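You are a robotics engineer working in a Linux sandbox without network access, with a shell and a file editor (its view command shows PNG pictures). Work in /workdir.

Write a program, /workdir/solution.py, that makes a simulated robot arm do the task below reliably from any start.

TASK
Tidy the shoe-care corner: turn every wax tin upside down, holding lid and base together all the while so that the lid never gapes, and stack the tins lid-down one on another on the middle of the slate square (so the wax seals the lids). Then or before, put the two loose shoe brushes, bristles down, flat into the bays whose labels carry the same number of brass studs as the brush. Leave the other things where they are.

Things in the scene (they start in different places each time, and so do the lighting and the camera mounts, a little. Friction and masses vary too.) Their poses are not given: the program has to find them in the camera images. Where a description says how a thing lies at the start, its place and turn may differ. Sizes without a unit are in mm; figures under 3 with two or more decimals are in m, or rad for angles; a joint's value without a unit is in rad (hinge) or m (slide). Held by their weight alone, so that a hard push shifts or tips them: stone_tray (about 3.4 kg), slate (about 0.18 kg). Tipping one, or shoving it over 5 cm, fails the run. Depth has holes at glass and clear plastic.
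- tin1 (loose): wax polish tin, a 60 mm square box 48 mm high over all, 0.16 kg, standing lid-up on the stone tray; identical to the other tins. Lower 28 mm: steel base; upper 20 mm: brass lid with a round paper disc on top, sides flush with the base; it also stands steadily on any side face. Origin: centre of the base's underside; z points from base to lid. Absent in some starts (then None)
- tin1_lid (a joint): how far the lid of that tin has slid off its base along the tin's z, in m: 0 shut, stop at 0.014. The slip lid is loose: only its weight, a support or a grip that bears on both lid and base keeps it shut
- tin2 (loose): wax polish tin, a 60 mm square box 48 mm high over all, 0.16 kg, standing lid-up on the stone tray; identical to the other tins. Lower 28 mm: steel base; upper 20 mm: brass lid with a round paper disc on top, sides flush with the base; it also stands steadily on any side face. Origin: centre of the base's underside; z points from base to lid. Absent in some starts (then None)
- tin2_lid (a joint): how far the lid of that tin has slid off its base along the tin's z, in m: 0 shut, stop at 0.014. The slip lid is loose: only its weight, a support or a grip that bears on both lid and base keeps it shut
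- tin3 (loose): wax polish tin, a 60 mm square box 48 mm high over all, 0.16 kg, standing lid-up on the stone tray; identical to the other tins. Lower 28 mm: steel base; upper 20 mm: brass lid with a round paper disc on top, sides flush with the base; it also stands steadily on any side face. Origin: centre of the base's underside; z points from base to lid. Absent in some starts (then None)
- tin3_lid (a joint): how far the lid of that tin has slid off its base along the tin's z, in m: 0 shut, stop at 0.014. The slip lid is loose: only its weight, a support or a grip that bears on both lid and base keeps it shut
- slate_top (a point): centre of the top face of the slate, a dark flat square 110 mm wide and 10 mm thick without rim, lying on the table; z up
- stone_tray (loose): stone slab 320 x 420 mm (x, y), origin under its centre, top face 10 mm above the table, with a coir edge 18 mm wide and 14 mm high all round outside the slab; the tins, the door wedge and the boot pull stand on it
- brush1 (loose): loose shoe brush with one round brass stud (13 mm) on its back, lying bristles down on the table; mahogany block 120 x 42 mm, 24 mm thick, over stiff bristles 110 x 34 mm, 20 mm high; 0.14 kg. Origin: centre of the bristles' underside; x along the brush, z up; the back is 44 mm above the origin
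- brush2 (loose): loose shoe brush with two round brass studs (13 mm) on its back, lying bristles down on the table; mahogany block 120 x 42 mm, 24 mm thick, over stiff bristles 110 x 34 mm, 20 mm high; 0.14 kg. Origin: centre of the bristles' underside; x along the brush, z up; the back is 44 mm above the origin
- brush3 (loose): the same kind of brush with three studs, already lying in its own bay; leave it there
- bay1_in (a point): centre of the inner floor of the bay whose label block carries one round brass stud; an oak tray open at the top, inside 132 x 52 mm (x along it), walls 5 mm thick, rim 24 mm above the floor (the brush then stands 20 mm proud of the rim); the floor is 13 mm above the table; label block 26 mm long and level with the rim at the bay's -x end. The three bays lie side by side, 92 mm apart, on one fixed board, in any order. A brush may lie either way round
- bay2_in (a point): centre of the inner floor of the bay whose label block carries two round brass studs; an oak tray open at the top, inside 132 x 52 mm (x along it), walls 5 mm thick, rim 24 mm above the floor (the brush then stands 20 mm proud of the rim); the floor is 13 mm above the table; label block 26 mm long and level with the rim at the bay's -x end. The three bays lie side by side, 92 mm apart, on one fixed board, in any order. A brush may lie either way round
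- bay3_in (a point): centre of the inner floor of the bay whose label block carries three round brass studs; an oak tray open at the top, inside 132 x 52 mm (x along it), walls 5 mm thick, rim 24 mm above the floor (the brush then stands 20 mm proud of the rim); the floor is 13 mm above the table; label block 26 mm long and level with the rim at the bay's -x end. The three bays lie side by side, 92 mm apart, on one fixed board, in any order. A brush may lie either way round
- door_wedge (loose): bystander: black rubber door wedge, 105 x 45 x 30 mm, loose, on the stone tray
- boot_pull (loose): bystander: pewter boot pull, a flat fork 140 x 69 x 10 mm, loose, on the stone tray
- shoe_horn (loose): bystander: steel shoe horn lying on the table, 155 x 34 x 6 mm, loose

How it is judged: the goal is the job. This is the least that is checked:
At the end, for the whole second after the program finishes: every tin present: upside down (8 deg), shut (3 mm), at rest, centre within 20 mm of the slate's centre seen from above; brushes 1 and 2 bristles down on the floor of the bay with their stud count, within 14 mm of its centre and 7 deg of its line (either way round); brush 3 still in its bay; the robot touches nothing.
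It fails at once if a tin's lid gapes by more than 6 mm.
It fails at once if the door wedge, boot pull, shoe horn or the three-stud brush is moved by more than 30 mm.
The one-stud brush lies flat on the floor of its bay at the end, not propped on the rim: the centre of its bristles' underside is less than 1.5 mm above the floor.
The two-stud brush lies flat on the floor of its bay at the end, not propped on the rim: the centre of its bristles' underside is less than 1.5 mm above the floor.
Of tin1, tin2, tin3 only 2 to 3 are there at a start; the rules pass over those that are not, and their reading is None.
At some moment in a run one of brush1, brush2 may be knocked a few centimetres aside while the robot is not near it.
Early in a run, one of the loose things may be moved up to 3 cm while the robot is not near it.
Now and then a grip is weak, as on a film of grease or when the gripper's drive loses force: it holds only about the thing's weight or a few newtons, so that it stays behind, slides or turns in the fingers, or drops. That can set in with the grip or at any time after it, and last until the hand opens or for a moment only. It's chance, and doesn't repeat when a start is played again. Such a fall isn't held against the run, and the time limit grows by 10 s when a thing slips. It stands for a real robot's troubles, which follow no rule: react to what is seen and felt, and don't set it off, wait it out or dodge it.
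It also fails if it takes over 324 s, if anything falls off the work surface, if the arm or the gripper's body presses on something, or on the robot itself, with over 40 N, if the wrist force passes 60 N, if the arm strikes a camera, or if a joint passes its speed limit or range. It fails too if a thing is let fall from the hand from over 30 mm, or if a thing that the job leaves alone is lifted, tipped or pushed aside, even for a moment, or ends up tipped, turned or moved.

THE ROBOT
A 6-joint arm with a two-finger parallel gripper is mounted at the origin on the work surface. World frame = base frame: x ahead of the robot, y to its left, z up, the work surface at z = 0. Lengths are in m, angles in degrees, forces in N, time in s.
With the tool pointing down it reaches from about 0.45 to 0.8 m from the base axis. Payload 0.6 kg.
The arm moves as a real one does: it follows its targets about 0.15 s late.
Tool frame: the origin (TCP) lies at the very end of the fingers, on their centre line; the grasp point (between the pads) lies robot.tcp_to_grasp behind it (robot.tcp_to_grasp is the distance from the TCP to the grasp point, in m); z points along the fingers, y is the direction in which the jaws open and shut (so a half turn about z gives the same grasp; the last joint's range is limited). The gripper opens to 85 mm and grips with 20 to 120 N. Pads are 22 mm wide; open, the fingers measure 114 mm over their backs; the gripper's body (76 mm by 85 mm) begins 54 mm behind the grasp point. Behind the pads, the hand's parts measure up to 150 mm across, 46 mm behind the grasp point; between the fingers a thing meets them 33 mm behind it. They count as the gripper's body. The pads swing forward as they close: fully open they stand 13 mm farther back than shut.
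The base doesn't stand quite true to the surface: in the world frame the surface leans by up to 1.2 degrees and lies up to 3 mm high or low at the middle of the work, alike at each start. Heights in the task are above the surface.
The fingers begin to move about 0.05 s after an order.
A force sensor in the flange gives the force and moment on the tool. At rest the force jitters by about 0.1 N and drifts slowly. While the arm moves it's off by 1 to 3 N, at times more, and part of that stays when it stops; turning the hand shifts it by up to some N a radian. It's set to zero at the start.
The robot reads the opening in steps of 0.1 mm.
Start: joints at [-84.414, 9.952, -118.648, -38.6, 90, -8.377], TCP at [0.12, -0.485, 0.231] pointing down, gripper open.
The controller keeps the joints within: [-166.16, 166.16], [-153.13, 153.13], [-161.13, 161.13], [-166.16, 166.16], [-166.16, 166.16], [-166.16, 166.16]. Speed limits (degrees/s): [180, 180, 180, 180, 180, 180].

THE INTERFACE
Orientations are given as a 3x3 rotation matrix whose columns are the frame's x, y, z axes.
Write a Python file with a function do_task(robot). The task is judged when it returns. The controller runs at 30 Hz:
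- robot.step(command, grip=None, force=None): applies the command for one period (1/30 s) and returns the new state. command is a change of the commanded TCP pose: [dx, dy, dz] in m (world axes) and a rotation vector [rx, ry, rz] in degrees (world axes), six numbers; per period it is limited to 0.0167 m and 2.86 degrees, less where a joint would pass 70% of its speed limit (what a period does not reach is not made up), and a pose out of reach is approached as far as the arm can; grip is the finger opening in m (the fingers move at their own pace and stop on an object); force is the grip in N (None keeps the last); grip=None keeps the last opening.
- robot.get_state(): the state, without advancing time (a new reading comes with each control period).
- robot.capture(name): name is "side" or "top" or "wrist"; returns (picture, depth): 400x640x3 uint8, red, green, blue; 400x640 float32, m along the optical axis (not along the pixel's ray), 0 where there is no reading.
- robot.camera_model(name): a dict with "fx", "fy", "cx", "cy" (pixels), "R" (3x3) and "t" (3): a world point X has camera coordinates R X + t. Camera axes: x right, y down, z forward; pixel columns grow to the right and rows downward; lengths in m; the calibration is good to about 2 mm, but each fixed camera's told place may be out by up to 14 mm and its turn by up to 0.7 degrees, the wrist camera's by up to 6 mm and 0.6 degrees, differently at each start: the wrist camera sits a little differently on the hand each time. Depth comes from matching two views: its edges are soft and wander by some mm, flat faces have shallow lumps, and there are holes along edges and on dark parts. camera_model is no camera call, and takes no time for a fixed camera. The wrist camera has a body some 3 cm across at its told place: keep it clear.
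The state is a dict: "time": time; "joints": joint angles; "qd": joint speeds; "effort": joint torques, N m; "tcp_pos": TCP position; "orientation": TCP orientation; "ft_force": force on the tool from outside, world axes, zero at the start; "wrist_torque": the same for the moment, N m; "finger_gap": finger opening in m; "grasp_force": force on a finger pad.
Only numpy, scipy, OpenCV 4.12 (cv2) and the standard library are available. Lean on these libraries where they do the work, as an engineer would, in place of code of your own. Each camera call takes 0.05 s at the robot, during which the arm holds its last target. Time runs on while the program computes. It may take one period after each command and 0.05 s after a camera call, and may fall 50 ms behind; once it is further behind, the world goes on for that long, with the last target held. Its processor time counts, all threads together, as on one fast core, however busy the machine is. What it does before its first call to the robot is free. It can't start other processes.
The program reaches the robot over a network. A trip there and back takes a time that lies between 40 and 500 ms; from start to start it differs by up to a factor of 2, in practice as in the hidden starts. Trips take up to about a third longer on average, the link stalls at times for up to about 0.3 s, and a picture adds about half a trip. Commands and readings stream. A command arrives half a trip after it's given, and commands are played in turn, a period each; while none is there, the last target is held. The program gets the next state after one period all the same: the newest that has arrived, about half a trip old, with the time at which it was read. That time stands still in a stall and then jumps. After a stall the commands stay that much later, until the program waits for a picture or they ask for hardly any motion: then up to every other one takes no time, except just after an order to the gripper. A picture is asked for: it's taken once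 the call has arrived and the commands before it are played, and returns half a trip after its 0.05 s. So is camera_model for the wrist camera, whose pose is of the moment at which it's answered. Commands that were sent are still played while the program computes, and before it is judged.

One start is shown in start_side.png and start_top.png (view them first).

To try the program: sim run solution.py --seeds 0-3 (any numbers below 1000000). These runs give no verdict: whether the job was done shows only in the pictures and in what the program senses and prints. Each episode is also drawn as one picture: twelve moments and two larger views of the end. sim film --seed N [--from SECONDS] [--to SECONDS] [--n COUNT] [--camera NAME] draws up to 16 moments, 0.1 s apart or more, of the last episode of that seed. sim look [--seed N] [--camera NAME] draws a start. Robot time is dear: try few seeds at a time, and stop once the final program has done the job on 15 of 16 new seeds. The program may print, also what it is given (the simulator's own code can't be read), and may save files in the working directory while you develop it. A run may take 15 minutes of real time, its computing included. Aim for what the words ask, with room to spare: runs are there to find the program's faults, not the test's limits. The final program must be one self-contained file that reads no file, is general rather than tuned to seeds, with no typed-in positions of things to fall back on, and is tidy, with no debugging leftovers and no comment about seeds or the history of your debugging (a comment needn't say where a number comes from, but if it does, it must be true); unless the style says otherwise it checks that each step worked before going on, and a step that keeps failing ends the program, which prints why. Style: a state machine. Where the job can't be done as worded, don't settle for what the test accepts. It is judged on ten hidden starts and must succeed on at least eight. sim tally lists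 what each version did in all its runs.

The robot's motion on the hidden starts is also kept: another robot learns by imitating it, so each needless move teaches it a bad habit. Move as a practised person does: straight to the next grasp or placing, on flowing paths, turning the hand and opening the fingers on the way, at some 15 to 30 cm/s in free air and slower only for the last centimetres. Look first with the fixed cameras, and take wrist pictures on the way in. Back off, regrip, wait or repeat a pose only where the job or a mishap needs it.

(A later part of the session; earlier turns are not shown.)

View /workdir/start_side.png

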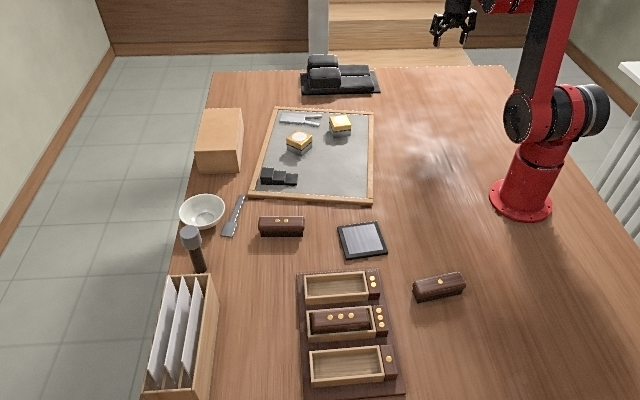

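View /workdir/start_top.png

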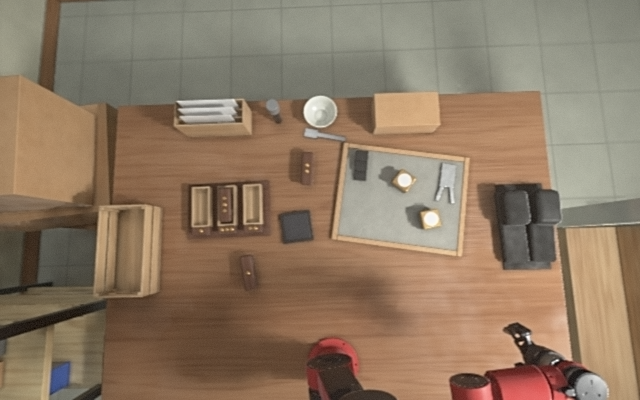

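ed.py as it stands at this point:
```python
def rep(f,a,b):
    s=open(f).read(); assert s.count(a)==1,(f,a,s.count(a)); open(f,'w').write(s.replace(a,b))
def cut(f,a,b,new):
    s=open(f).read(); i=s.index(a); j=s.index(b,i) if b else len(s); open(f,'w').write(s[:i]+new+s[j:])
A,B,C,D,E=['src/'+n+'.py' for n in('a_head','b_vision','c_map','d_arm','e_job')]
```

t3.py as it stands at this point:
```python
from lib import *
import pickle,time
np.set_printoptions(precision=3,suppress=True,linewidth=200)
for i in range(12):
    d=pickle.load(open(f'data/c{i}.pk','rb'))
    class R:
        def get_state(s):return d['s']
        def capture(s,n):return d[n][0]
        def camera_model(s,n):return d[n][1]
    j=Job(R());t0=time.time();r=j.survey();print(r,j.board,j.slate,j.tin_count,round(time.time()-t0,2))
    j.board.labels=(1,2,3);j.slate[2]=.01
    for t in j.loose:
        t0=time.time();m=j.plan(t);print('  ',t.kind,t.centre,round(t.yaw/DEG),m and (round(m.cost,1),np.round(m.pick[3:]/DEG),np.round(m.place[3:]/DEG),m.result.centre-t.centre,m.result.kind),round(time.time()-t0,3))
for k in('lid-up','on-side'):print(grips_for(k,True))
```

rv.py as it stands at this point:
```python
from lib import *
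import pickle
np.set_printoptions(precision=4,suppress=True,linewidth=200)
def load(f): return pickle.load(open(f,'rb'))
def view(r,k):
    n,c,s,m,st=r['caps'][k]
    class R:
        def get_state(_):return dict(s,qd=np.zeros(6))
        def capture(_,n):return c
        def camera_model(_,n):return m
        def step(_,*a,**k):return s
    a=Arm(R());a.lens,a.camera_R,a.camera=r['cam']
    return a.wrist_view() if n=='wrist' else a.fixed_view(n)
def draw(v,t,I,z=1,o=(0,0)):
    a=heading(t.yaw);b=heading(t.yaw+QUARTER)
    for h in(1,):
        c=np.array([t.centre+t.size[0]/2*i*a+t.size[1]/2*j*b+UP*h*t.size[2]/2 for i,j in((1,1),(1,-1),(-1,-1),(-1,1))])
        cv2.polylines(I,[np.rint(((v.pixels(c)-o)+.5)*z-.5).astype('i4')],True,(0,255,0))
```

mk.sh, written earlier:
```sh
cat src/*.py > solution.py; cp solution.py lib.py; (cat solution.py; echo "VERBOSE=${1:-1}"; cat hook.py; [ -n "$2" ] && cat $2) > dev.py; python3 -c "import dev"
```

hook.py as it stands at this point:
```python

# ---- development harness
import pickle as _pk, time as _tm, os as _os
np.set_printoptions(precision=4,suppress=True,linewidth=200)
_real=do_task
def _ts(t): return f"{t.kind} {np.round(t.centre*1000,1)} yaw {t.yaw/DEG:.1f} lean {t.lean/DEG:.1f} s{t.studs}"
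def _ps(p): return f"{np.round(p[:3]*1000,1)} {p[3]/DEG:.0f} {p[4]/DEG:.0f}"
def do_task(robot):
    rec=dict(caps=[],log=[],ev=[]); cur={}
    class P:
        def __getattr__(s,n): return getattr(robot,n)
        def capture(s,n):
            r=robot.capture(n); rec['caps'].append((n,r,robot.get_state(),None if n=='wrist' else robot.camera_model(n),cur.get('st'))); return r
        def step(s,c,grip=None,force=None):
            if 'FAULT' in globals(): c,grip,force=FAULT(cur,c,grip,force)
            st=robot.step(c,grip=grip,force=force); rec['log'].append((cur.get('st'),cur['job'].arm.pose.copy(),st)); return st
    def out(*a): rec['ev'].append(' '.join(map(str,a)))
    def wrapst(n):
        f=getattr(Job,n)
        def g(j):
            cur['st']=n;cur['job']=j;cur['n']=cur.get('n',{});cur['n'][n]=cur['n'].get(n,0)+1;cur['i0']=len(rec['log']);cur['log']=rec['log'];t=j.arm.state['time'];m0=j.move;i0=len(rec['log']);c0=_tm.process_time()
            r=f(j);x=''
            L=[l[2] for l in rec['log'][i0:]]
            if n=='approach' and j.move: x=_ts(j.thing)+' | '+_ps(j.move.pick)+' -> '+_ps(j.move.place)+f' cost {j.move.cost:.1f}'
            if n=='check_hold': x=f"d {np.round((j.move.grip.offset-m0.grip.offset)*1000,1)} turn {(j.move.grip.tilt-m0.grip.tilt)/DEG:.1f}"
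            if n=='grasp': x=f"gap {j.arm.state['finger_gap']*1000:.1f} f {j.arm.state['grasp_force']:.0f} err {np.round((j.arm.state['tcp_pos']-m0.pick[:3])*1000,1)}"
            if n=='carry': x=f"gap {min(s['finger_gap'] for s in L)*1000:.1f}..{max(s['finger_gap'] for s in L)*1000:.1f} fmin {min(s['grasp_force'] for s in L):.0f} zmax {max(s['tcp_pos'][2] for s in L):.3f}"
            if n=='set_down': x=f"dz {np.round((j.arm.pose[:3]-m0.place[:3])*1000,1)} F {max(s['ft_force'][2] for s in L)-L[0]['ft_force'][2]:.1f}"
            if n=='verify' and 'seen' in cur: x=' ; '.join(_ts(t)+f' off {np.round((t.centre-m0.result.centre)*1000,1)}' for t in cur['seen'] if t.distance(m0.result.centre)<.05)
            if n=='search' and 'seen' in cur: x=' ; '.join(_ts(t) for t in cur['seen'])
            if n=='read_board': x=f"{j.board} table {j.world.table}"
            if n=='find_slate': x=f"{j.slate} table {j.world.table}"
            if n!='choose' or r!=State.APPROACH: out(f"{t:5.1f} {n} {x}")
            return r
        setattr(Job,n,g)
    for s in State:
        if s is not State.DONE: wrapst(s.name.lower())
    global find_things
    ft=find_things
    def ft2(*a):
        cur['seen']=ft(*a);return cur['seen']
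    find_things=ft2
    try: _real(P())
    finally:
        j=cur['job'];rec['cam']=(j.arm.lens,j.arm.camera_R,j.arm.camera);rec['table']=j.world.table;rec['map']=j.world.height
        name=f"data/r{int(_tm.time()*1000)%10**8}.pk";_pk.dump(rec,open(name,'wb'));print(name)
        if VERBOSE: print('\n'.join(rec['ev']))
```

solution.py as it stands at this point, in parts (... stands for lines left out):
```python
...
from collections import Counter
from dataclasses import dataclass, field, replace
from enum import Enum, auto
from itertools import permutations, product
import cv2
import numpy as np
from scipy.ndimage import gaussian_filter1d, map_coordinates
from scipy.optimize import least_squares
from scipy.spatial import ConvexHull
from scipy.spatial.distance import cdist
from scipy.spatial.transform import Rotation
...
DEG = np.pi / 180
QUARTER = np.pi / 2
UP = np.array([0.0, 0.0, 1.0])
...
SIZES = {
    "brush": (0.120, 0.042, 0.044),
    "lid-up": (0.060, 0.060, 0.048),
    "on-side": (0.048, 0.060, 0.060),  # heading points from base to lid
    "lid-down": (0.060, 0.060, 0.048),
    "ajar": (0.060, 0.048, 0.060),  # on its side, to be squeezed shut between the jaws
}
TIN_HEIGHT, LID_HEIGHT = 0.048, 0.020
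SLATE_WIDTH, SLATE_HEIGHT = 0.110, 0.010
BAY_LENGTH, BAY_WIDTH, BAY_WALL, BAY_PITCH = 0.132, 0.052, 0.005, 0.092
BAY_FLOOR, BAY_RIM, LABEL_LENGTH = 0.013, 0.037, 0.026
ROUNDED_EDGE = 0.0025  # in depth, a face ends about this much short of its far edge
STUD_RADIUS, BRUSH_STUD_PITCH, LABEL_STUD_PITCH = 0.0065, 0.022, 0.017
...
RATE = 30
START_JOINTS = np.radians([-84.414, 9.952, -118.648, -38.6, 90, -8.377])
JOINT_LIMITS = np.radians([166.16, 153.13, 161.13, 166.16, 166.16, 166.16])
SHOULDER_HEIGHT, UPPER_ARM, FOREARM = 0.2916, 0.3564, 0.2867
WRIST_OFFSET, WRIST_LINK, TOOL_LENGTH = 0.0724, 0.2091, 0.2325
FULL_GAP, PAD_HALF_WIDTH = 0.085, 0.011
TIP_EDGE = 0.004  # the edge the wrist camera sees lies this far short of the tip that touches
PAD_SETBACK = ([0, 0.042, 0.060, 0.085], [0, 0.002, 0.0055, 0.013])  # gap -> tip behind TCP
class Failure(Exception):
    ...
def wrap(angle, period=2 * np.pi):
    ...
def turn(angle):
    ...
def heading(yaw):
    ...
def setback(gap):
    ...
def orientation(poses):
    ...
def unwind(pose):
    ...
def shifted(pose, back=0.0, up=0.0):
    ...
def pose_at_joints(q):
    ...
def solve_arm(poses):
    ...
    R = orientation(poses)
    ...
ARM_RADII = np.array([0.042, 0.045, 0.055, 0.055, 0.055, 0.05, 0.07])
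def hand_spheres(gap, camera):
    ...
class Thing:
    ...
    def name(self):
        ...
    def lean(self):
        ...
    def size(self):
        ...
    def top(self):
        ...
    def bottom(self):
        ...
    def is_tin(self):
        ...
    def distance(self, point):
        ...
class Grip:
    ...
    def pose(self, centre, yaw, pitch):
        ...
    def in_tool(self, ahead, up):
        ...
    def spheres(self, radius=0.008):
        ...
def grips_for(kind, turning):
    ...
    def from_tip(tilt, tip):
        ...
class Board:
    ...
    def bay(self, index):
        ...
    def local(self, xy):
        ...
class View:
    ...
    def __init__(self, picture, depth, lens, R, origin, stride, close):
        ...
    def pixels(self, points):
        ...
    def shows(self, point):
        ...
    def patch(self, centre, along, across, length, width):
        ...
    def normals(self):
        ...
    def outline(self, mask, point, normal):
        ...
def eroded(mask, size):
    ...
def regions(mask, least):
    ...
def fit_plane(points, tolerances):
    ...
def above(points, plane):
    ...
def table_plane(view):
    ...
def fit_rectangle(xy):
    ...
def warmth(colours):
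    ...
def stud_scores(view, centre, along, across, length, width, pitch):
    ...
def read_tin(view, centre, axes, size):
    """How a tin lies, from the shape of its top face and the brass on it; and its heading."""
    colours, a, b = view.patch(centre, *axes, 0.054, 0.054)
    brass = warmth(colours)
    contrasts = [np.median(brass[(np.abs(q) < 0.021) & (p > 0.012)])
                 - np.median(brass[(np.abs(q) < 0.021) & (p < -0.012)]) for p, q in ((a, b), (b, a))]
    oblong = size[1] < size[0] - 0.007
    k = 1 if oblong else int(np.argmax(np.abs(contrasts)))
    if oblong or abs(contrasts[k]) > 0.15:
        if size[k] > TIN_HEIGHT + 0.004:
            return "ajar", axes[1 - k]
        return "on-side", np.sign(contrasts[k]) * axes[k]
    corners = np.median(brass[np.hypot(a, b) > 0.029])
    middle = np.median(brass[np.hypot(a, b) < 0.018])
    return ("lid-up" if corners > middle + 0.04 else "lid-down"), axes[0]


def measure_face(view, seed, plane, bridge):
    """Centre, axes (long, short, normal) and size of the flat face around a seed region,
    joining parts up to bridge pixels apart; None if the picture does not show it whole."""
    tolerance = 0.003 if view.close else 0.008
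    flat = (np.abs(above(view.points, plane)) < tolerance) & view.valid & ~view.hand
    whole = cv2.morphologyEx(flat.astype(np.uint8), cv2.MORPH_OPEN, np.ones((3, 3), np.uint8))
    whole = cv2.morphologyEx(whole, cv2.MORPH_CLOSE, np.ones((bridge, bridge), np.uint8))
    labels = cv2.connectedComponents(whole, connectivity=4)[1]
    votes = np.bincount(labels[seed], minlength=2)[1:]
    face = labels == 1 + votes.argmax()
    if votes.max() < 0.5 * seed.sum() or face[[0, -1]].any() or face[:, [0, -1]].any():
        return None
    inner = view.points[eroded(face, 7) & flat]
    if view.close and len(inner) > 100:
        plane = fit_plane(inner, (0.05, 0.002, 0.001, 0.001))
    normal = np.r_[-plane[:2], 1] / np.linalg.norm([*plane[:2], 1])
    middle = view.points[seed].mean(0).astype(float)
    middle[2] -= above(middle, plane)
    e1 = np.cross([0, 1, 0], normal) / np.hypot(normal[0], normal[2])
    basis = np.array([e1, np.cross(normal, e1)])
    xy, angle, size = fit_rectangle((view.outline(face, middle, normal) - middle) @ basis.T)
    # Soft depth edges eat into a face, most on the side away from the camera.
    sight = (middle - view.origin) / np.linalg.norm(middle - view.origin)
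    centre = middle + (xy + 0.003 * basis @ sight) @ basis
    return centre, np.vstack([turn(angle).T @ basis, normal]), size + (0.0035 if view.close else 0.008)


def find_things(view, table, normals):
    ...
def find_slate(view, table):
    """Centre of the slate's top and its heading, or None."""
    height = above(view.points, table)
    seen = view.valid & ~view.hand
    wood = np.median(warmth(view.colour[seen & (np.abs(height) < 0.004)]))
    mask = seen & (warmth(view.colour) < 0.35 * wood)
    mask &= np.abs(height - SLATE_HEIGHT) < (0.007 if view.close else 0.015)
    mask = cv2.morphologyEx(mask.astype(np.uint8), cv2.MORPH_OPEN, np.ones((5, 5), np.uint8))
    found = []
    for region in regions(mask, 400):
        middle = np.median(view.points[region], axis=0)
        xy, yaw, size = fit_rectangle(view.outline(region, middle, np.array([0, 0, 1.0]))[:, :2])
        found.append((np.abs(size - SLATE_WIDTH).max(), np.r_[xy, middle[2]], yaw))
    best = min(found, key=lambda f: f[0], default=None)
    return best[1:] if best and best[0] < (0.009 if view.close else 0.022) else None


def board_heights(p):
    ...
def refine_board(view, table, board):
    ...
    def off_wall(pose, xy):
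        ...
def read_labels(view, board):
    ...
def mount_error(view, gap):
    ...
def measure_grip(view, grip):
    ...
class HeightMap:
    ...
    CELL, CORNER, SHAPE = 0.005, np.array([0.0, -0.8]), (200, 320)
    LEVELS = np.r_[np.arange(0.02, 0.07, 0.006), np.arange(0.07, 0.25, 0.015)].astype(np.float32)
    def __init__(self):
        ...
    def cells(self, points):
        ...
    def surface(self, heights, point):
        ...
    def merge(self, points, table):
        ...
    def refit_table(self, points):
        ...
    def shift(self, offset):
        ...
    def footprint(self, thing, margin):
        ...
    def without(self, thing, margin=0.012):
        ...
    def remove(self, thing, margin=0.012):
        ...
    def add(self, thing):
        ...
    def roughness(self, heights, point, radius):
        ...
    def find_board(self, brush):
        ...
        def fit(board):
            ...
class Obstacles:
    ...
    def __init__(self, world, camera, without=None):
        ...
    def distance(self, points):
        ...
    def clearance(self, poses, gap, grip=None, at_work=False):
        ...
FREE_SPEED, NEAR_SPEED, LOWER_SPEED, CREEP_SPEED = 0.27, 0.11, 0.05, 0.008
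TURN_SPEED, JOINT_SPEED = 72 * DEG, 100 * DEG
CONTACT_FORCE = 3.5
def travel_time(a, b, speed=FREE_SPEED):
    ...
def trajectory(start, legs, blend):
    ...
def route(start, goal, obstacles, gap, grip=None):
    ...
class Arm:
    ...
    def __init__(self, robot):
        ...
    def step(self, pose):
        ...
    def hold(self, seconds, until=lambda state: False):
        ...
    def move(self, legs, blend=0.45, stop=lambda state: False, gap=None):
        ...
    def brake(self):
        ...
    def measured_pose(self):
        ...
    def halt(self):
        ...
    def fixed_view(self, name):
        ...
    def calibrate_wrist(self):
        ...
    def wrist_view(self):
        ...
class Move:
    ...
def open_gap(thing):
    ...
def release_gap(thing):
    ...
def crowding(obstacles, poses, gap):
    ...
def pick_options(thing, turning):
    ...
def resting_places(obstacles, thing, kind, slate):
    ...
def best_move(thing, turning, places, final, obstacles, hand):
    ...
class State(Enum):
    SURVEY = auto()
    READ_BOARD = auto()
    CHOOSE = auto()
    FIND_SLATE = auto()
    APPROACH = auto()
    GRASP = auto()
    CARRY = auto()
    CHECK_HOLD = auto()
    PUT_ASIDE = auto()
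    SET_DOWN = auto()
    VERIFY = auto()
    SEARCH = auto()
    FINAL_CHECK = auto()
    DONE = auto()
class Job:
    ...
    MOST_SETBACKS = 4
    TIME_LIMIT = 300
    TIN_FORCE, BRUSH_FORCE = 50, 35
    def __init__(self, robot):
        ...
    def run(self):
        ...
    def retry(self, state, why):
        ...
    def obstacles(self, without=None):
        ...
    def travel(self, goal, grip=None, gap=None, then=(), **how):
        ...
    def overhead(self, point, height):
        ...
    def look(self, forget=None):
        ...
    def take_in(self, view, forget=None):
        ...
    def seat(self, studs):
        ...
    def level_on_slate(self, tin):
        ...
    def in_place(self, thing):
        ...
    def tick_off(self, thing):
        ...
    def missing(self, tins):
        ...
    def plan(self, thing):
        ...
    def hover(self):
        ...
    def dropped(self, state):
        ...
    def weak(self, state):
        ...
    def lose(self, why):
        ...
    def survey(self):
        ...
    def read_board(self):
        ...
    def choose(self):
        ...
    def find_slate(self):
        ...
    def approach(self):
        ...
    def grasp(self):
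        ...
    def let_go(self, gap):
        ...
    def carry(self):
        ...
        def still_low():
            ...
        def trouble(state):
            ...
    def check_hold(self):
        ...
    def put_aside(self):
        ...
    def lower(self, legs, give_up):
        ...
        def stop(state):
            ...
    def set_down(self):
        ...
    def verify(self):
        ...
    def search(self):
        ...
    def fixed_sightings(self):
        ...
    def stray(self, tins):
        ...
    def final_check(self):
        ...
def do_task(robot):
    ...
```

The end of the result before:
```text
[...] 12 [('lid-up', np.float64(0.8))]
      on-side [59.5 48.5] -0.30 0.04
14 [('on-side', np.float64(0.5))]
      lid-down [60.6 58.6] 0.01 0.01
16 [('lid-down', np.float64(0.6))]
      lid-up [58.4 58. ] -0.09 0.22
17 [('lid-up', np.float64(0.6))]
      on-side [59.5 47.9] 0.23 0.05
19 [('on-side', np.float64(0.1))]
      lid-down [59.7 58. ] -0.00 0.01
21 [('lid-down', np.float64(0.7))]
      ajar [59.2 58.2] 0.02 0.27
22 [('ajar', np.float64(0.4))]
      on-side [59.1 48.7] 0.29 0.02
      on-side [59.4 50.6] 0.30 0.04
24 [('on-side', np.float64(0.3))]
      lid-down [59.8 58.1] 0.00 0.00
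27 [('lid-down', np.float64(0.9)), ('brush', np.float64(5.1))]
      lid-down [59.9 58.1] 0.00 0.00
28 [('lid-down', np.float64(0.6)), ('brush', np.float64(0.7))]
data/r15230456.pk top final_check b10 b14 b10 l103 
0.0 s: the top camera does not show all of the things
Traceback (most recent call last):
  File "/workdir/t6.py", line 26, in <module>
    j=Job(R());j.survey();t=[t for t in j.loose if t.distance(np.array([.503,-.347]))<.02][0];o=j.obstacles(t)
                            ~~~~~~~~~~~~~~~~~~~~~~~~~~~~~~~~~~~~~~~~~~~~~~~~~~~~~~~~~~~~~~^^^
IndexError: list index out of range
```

```bash
cd /workdir; cat > p5.py <<'E'
from ed import *
cut(B,'    contrasts = [np.median','\n\ndef measure_face','''    oblong = size[1] < size[0] - 0.007
    off_disc = np.hypot(a, b) > 0.029
    corners = sorted(np.median(brass[off_disc & (a * i > 0) & (b * j > 0)])
                     for i, j in product((-1, 1), repeat=2))
    if not oblong and corners[1] > np.median(brass[np.hypot(a, b) < 0.018]) + 0.05:
        return "lid-up", axes[0]
    contrasts = [np.median(brass[(np.abs(q) < 0.021) & (p > 0.012)])
                 - np.median(brass[(np.abs(q) < 0.021) & (p < -0.012)]) for p, q in ((a, b), (b, a))]
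    k = 1 if oblong else int(np.argmax(np.abs(contrasts)))
    if not oblong and abs(contrasts[k]) < 0.15:
        return "lid-down", axes[0]
    if size[k] > TIN_HEIGHT + 0.004:
        return "ajar", axes[1 - k]
    return "on-side", np.sign(contrasts[k]) * axes[k]
''')
rep(B,'< 0.35 * wood','< 0.5 * wood');rep(B,'else 0.022) else','else 0.028) else')
E
python3 p5.py; sh mk.sh; python3 t6.py | tail -32
```

```text
8 [('brush', np.float64(0.4))]
10 [('brush', np.float64(0.3)), ('brush', np.float64(0.5))]
      lid-up [59.1 58.2] 0.00 0.28
12 [('lid-up', np.float64(0.8))]
      on-side [59.5 48.5] -0.30 0.04
14 [('on-side', np.float64(0.5))]
      lid-down [60.6 58.6] 0.01 0.01
16 [('lid-down', np.float64(0.6))]
      lid-up [58.4 58. ] -0.09 0.22
17 [('lid-up', np.float64(0.6))]
      on-side [59.5 47.9] 0.23 0.05
19 [('on-side', np.float64(0.1))]
      lid-down [59.7 58. ] -0.00 0.01
21 [('lid-down', np.float64(0.7))]
      lid-up [59.2 58.2] 0.02 0.27
22 [('lid-up', np.float64(0.4))]
      on-side [59.1 48.7] 0.29 0.02
      on-side [59.4 50.6] 0.30 0.04
24 [('on-side', np.float64(0.3))]
      lid-down [59.8 58.1] 0.00 0.00
27 [('lid-down', np.float64(0.9)), ('brush', np.float64(5.1))]
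      lid-down [59.9 58.1] 0.00 0.00
28 [('lid-down', np.float64(0.6)), ('brush', np.float64(0.7))]
data/r15230456.pk top final_check b10 b14 b10 l103 
[137.  55.] [[ -42.   86.   -0.   59.   91. -179.]] [False] [-1. -1.]
[-133.   55.] [[-25.  58. -86. -30.  39. 120.]] [ True] [0.0123 0.0194]
[-43.  55.] [[ -41.   93.  -98. -156.   88.    1.]] [False] [-1. -1.]
[47. 55.] [[ -59.   55. -100.  -43.  142. -116.]] [ True] [0.0123 0.0529]
[137.  45.] [[ -42.   73.  -29.   33.   91. -179.]] [False] [-1. -1.]
[-133.   45.] [[-27.  56. -91. -42.  47. 112.]] [ True] [0.014  0.0407]
[-43.  45.] [[ -41.   85. -107. -146.   89.    1.]] [False] [-1. -1.]
[47. 45.] [[ -56.   54. -103.  -53.  133. -109.]] [ True] [0.0145 0.0685]
```

```bash
cd /workdir; python3 t3.py | grep -c "'lid-up')"; cat >> hook.py <<'E'
        else:
            L=rec['log'];ws=[]
            for i,(st,p,s) in enumerate(L):
                if st in('carry','check_hold','put_aside','set_down') and s['grasp_force']<.75*L[i-2][2]['grasp_force'] and L[i-2][2]['grasp_force']>30 and s['finger_gap']<L[i-2][2]['finger_gap']+.001 and (not ws or s['time']>ws[-1][0]+1) and not(st=='set_down' and any(l[0]!='set_down' for l in L[i:i+10])): ws.append((round(s['time'],1),st,round(p[2]*1000),round(p[4]/DEG)))
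            print('weak',ws)
            print('sd',[e.split('dz')[1].replace('[',' ').replace(']',' ').split()[2::2] for e in rec['ev'] if 'set_down' in e])
            print('ch',[e.split('check_hold d')[1].replace(' turn','') for e in rec['ev'] if 'check_hold' in e and '[0. 0.]' not in e])
            print('vf',[e.split('off')[1] for e in rec['ev'] if 'verify' in e and 'off' in e])
E
sh mk.sh 0; cat > ev.py <<'E'
import sys,pickle
for f in sys.argv[1:]: print('\n'.join(pickle.load(open(f,'rb'))['ev']))
E
time sim run dev.py --seeds 6-13 | grep -v drawn
```

```text
0
seed 6: ran (77.03 s, 0.71 s of it while the program computed)
  peaks (forces smoothed over 0.04 s; joint_speed as a share of its limit): {'wrist_N': 9.22, 'joint_speed': 0.57}
  printed:
    Done: the brushes lie in their bays and the tins are stacked lid-down on the slate.
    data/r15524087.pk
    weak [(73.1, 'set_down', 118, -35)]
    sd [['-0.6', '8.7'], ['-0.3', '7.6'], ['2.', '7.7'], ['-0.9', '10.1'], ['3.8', '10.5'], ['1.4', '7.6'], ['1.1', '9.2'], ['-1.5', '9.1']]
    ch [' [-2.8  1.2] 0.1', ' [-3.6  1.4] 0.3']
    vf [' [ 0.  -0.2 -1.6]', ' [-0.6 -0.1 -2.4]', ' [ 2.4  0.2 -0.3]', ' [-0.2  1.1 -1. ]', ' [-0.6  3.1 -0.8]']
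seed 7: ran (75.71 s, 0.91 s of it while the program computed)
  peaks (forces smoothed over 0.04 s; joint_speed as a share of its limit): {'wrist_N': 12.6, 'joint_speed': 0.56}
  printed:
    Done: the brushes lie in their bays and the tins are stacked lid-down on the slate.
    data/r15521777.pk
    weak [(9.0, 'carry', 97, 0), (17.7, 'carry', 61, 0)]
    sd [['-0.9', '11.4'], ['0.', '7.9'], ['3.1', '9.7'], ['2.7', '13.2'], ['-0.5', '8.6'], ['1.8', '11.3'], ['1.5', '8.3'], ['3.3', '9.1']]
    ch [' [-0.4  4.9] 1.1', ' [-0.2  3.6] 0.8', ' [-3.1  1.5] -0.4']
    vf [' [-0.2 -0.4 -1.4]', ' [-0.  -1.1 -1.6]', ' [-0.2  1.3  1.1]', ' [ 2.1 -0.6  1.5]', ' [0.9 0.5 1. ]']
seed 8: ran (57.08 s, 0.4 s of it while the program computed)
  peaks (forces smoothed over 0.04 s; joint_speed as a share of its limit): {'wrist_N': 12.88, 'joint_speed': 0.57}
  printed:
    Done: the brushes lie in their bays and the tins are stacked lid-down on the slate.
    data/r15510212.pk
    weak []
    sd [['-0.3', '9.4'], ['1.4', '9.0'], ['2.2', '10.1'], ['1.4', '13.8'], ['2.8', '9.4'], ['1.2', '10.4']]
    ch []
    vf [' [ 0.9 -1.2 -1.5]', ' [-0.7 -1.1 -0.7]', ' [ 1.9 -0.9  0.3]', ' [ 3.  -1.1  0.2]']
seed 9: ran (58.13 s, 0.62 s of it while the program computed)
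  peaks (forces smoothed over 0.04 s; joint_speed as a share of its limit): {'wrist_N': 9.46, 'joint_speed': 0.56}
  printed:
    Stopped: no free way to [ 0.62 -0.31  0.1 ].
    data/r15511109.pk
    weak []
    sd [['0.3', '7.1'], ['-0.5', '8.0'], ['2.', '10.9'], ['0.5', '10.5'], ['2.1', '8.5'], ['-0.2', '11.7']]
    ch []
    vf [' [-0.7 -1.  -1.4]', ' [ 0.  -0.8 -1.7]', ' [ 2.7  0.  -0.5]', ' [ 3.1 -0.1 -0.7]']
seed 10: ran (75.28 s, 0.63 s of it while the program computed)
  peaks (forces smoothed over 0.04 s; joint_speed as a share of its limit): {'wrist_N': 9.4, 'joint_speed': 0.56}
  printed:
    66.5 s: the grip on the tin gave way at the lift
    Done: the brushes lie in their bays and the tins are stacked lid-down on the slate.
    data/r15567971.pk
    weak [(66.3, 'carry', 49, 55)]
    sd [['-0.5', '8.7'], ['-0.', '9.1'], ['3.1', '10.1'], ['1.2', '10.4'], ['2.2', '7.9'], ['0.9', '9.9'], ['4.', '9.5'], ['1.9', '11.1']]
    ch []
    vf [' [-0.2  0.1 -1.3]', ' [-0.6  0.1 -2.1]', ' [-1.5  1.6 -0.8]', ' [ 3.4  0.3 -0.2]', ' [ 3.6  0.2 -0.2]']
seed 11: ran (59.32 s, 0.7 s of it while the program computed)
  peaks (forces smoothed over 0.04 s; joint_speed as a share of its limit): {'wrist_N': 11.87, 'joint_speed': 0.57}
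  printed:
    0.3 s: the top camera does not show all of the things
    50.4 s: the grip on the tin gave way at the lift
    Done: the brushes lie in their bays and the tins are stacked lid-down on the slate.
    data/r15562184.pk
    weak [(50.2, 'carry', 50, 55)]
    sd [['1.', '8.3'], ['-0.9', '8.5'], ['1.7', '8.2'], ['3.2', '13.2'], ['-2.7', '4.7'], ['1.2', '7.9']]
    ch []
    vf [' [-1.7 -1.7 -0.6]', ' [-0.6 -1.6 -1.5]', ' [ 1.6 -1.7  0.7]', ' [-0.8 -2.7 -0.6]']
seed 12: ran (75.69 s, 0.72 s of it while the program computed)
  peaks (forces smoothed over 0.04 s; joint_speed as a share of its limit): {'wrist_N': 10.81, 'joint_speed': 0.56}
  printed:
    16.1 s: the grip on the brush gave way at the lift
    Done: the brushes lie in their bays and the tins are stacked lid-down on the slate.
    data/r15579942.pk
    weak [(15.9, 'carry', 31, 0)]
    sd [['-0.5', '9.1'], ['-0.5', '5.5'], ['-0.5', '8.1'], ['1.3', '12.6'], ['-0.3', '13.9'], ['0.', '9.8'], ['-2.1', '8.2'], ['0.', '10.1']]
    ch [' [-2.8  1.1] -0.3']
    vf [' [-0.3  0.1 -1.2]', ' [-0.6  0.  -2. ]', ' [ 1.9 -0.2  0.2]', ' [ 0.7 -2.3 -1. ]', ' [ 0.9 -1.3 -1.1]']
seed 13: ran (44.73 s, 0.55 s of it while the program computed)
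  peaks (forces smoothed over 0.04 s; joint_speed as a share of its limit): {'wrist_N': 9.49, 'joint_speed': 0.52}
  printed:
    8.4 s: the grip on the brush gave way at the lift
    Stopped: no free way to [ 0.57 -0.36  0.09].
    data/r15560342.pk
    weak [(8.2, 'carry', 26, 0)]
    sd [['0.1', '8.4'], ['0.7', '10.9'], ['-2.3', '8.8'], ['0.5', '10.2']]
    ch []
    vf [' [-0.6 -1.1 -1.6]', ' [-0.6 -0.4  0.8]', ' [-0.6 -1.5 -0.9]']
8 run
Traceback (most recent call last):
  File "/workdir/t3.py", line 11, in <module>
    j.board.labels=(1,2,3);j.slate[2]=.01
    ^^^^^^^^^^^^^^
AttributeError: 'NoneType' object has no attribute 'labels' and no __dict__ for setting new attributes

real	2m0.545s
user	0m0.030s
sys	0m0.003s
```

```bash
cd /workdir; python3 ev.py data/r15511109.pk data/r15560342.pk | grep -E "approach|find_sl"; cat > t7.py <<'E'
from rv import *
import lib
for f,g in(('data/r15511109.pk',(.62,-.31,.1)),('data/r15560342.pk',(.57,-.36,.09))):
    r=load(f);w=HeightMap();w.height=r['map'];w.table=r['table'];o=Obstacles(w,r['cam'][2]);p=r['log'][-1][1];print(p)
    for yaw in(-150,-130,-110,-90,30,50,70,90):
        G=np.r_[g,yaw*DEG,55*DEG];L=np.linspace(p,G,13);print(yaw,route(p,G,o,.085) is not None,np.round(o.clearance(L,.085)*1000))
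    cv2.imwrite('pics/f.png',cv2.resize(cv2.applyColorMap(np.clip(w.height*2500,0,255).astype('u1'),cv2.COLORMAP_TURBO)[::-1,::-1],None,fx=5,fy=5,interpolation=0))
r=load('data/r15562184.pk');V=[view(r,0)]
for i in range(12):
    c,m=load(f'data/c{i}.pk')['top'];V.append(View(*c,m,m['R'].T,-m['R'].T@m['t'],1,False))
fr=lib.fit_rectangle
for v in V:
    tb=table_plane(v);S=[]
    def f2(x):
        o=fr(x);S.append(np.round(o[2]*1000));return o
    T=find_things(v,tb,v.normals());lib.fit_rectangle=f2;s=find_slate(v,tb);lib.fit_rectangle=fr
    print(''.join(t.kind[0]+'%d '%(above(t.centre,tb)*1000-t.size[2]*500) for t in T),bool(s),S)
E
python3 t7.py
```

View /workdir/pics/f.png

```text
  5.1 approach brush [291.4 336.7  21. ] yaw 1.0 lean 0.8 s1 | [291.4 336.7  25. ] 1 0 -> [496.7 483.8  40.6] 1 0 cost 1.4
 13.3 approach brush [560.2  72.3  23.6] yaw 179.8 lean 0.9 s2 | [560.2  72.3  27.6] -0 0 -> [501.  299.9  41.5] 1 0 cost 1.3
 22.0 find_slate [0.469  0.1708 0.0109] table [ 0.011  -0.0026 -0.0034]
 23.2 approach lid-up [ 453.5 -170.8   34.5] yaw 56.1 lean 1.1 s0 | [ 456.3 -166.6   29.3] 56 55 -> [ 450.6 -175.1   35.3] 56 -35 cost 1.6
 30.8 approach on-side [ 453.5 -171.7   39.9] yaw 56.2 lean 0.9 s0 | [ 462.  -159.1   46.6] 56 55 -> [475.4 172.5  19.7] 14 -35 cost 1.8
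 39.6 approach lid-up [ 468.8 -374.9   34.1] yaw 28.2 lean 1.2 s0 | [ 473.3 -372.5   29. ] 28 55 -> [ 463.7 -376.1   35. ] 13 -35 cost 1.7
 47.5 approach on-side [ 469.1 -375.4   40.2] yaw 13.0 lean 1.1 s0 | [ 483.9 -372.    46.8] 13 55 -> [475.4 172.5  67.7] 15 -35 cost 2.2
  4.9 approach brush [324.6 288.9  20.2] yaw 21.5 lean 1.0 s1 | [324.6 288.9  24.2] 22 0 -> [539.9 341.4  40.6] -1 0 cost 1.4
  8.4 approach brush [325.2 288.5  21. ] yaw 21.5 lean 0.7 s1 | [325.2 288.5  25. ] 22 0 -> [539.9 341.4  40.6] -1 0 cost 1.2
 15.7 approach brush [643.9  18.8  23.2] yaw 178.4 lean 0.7 s2 | [643.9  18.8  27.2] -2 0 -> [541.7 433.4  39.9] -1 0 cost 2.0
 25.3 find_slate [0.4739 0.0871 0.0097] table [ 0.0094 -0.002  -0.0042]
 27.3 approach lid-up [ 520.  -180.4   36.5] yaw 89.5 lean 0.9 s0 | [ 519.9 -185.5   31.3] -90 55 -> [ 520.  -175.2   37.3] -90 -35 cost 1.6
 34.9 approach on-side [ 520.7 -179.8   41.7] yaw -90.7 lean 0.5 s0 | [ 520.5 -195.    48.3] -91 55 -> [473.2  80.5  18.5] -97 -35 cost 1.5
[ 0.5203  0.1841  0.1431  0.2546 -0.3046]
-150 False [   60.    56.    57.    76.   115.   128.   103.    87.    84.    67.    54.    45. -1000.]
-130 True [ 60.  56.  54.  74. 109. 121. 108.  89.  83.  76.  56.  46.  35.]
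-110 True [ 60.  56.  54.  71. 106. 119. 112.  91.  85.  83.  56.  48.  37.]
-90 True [ 60.  54.  52.  68. 103. 119. 116.  95.  85.  80.  61.  48.  43.]
30 True [ 60.  52.  48.  61.  90. 111. 101. 100.  70.  51.  46.  45.  37.]
50 True [ 60.  52.  47.  59.  91. 108. 100.  96.  69.  51.  46.  48.  44.]
70 True [ 60.  51.  47.  61.  95. 108.  97.  93.  71.  51.  47.  49.  49.]
90 False [   60.    51.    47.    59.    94.   108.    97.    92.    74.    54.    48.    51. -1000.]
[ 0.4681  0.0349  0.0944 -1.686  -0.3058]
-150 True [57. 70. 86. 84. 87. 91. 89. 73. 52. 44. 49. 48. 42.]
-130 True [57. 70. 89. 84. 87. 90. 88. 75. 53. 41. 43. 45. 40.]
-110 True [57. 70. 90. 84. 85. 90. 89. 82. 58. 41. 38. 38. 40.]
-90 True [57. 70. 91. 84. 84. 90. 89. 87. 64. 45. 37. 37. 31.]
30 True [57. 71. 87. 87. 83. 83. 89. 89. 82. 54. 41. 39. 40.]
50 True [57. 69. 87. 89. 84. 83. 89. 89. 83. 57. 49. 48. 29.]
70 True [57. 69. 83. 91. 86. 83. 88. 89. 80. 64. 56. 47. 25.]
90 False [   57.    69.    83.    92.    87.    82.    89.    87.    72.    63.    58.    38. -1000.]
b0 l9 l9 b1  True [array([82., 79.]), array([416., 315.]), array([98., 94.]), array([134.,  52.])]
b0 l8 b11 l10 b0  True [array([87., 85.]), array([417., 317.]), array([98., 95.])]
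b0 l9 b12 l10 l10 b0  True [array([89., 83.]), array([415., 315.]), array([101.,  96.])]
b0 b13 l8 l10 l10 b1  True [array([89., 82.]), array([413., 313.]), array([97., 93.])]
b-2 l9 b12 l12 b1  True [array([93., 84.]), array([411., 313.]), array([96., 95.])]
b-1 l9 b12 l8 b0  True [array([92., 80.]), array([417., 317.]), array([99., 97.])]
b-2 l7 b12 l11 b0  True [array([95., 83.]), array([407., 308.]), array([97., 94.]), array([168.,  73.])]
b0 b13 l9 l11 l10 b3  True [array([96., 78.]), array([419., 316.]), array([97., 93.])]
b-1 l8 b11 l10 l10 b0  True [array([90., 83.]), array([414., 308.]), array([94., 86.]), array([98., 95.])]
b-1 l9 b12 l11 b0  True [array([95., 84.]), array([412., 313.]), array([97., 96.])]
l9 b0 b11 l10 l10 b0  True [array([88., 83.]), array([411., 311.]), array([100.,  96.]), array([137.,  54.]), array([164.,  63.])]
b0 l10 b10 l11 b0  True [array([80., 79.]), array([416., 315.]), array([98., 94.]), array([128.,  53.])]
b0 l9 b11 l10 l9 b0  True [array([84., 81.]), array([408., 312.]), array([95., 92.])]
```

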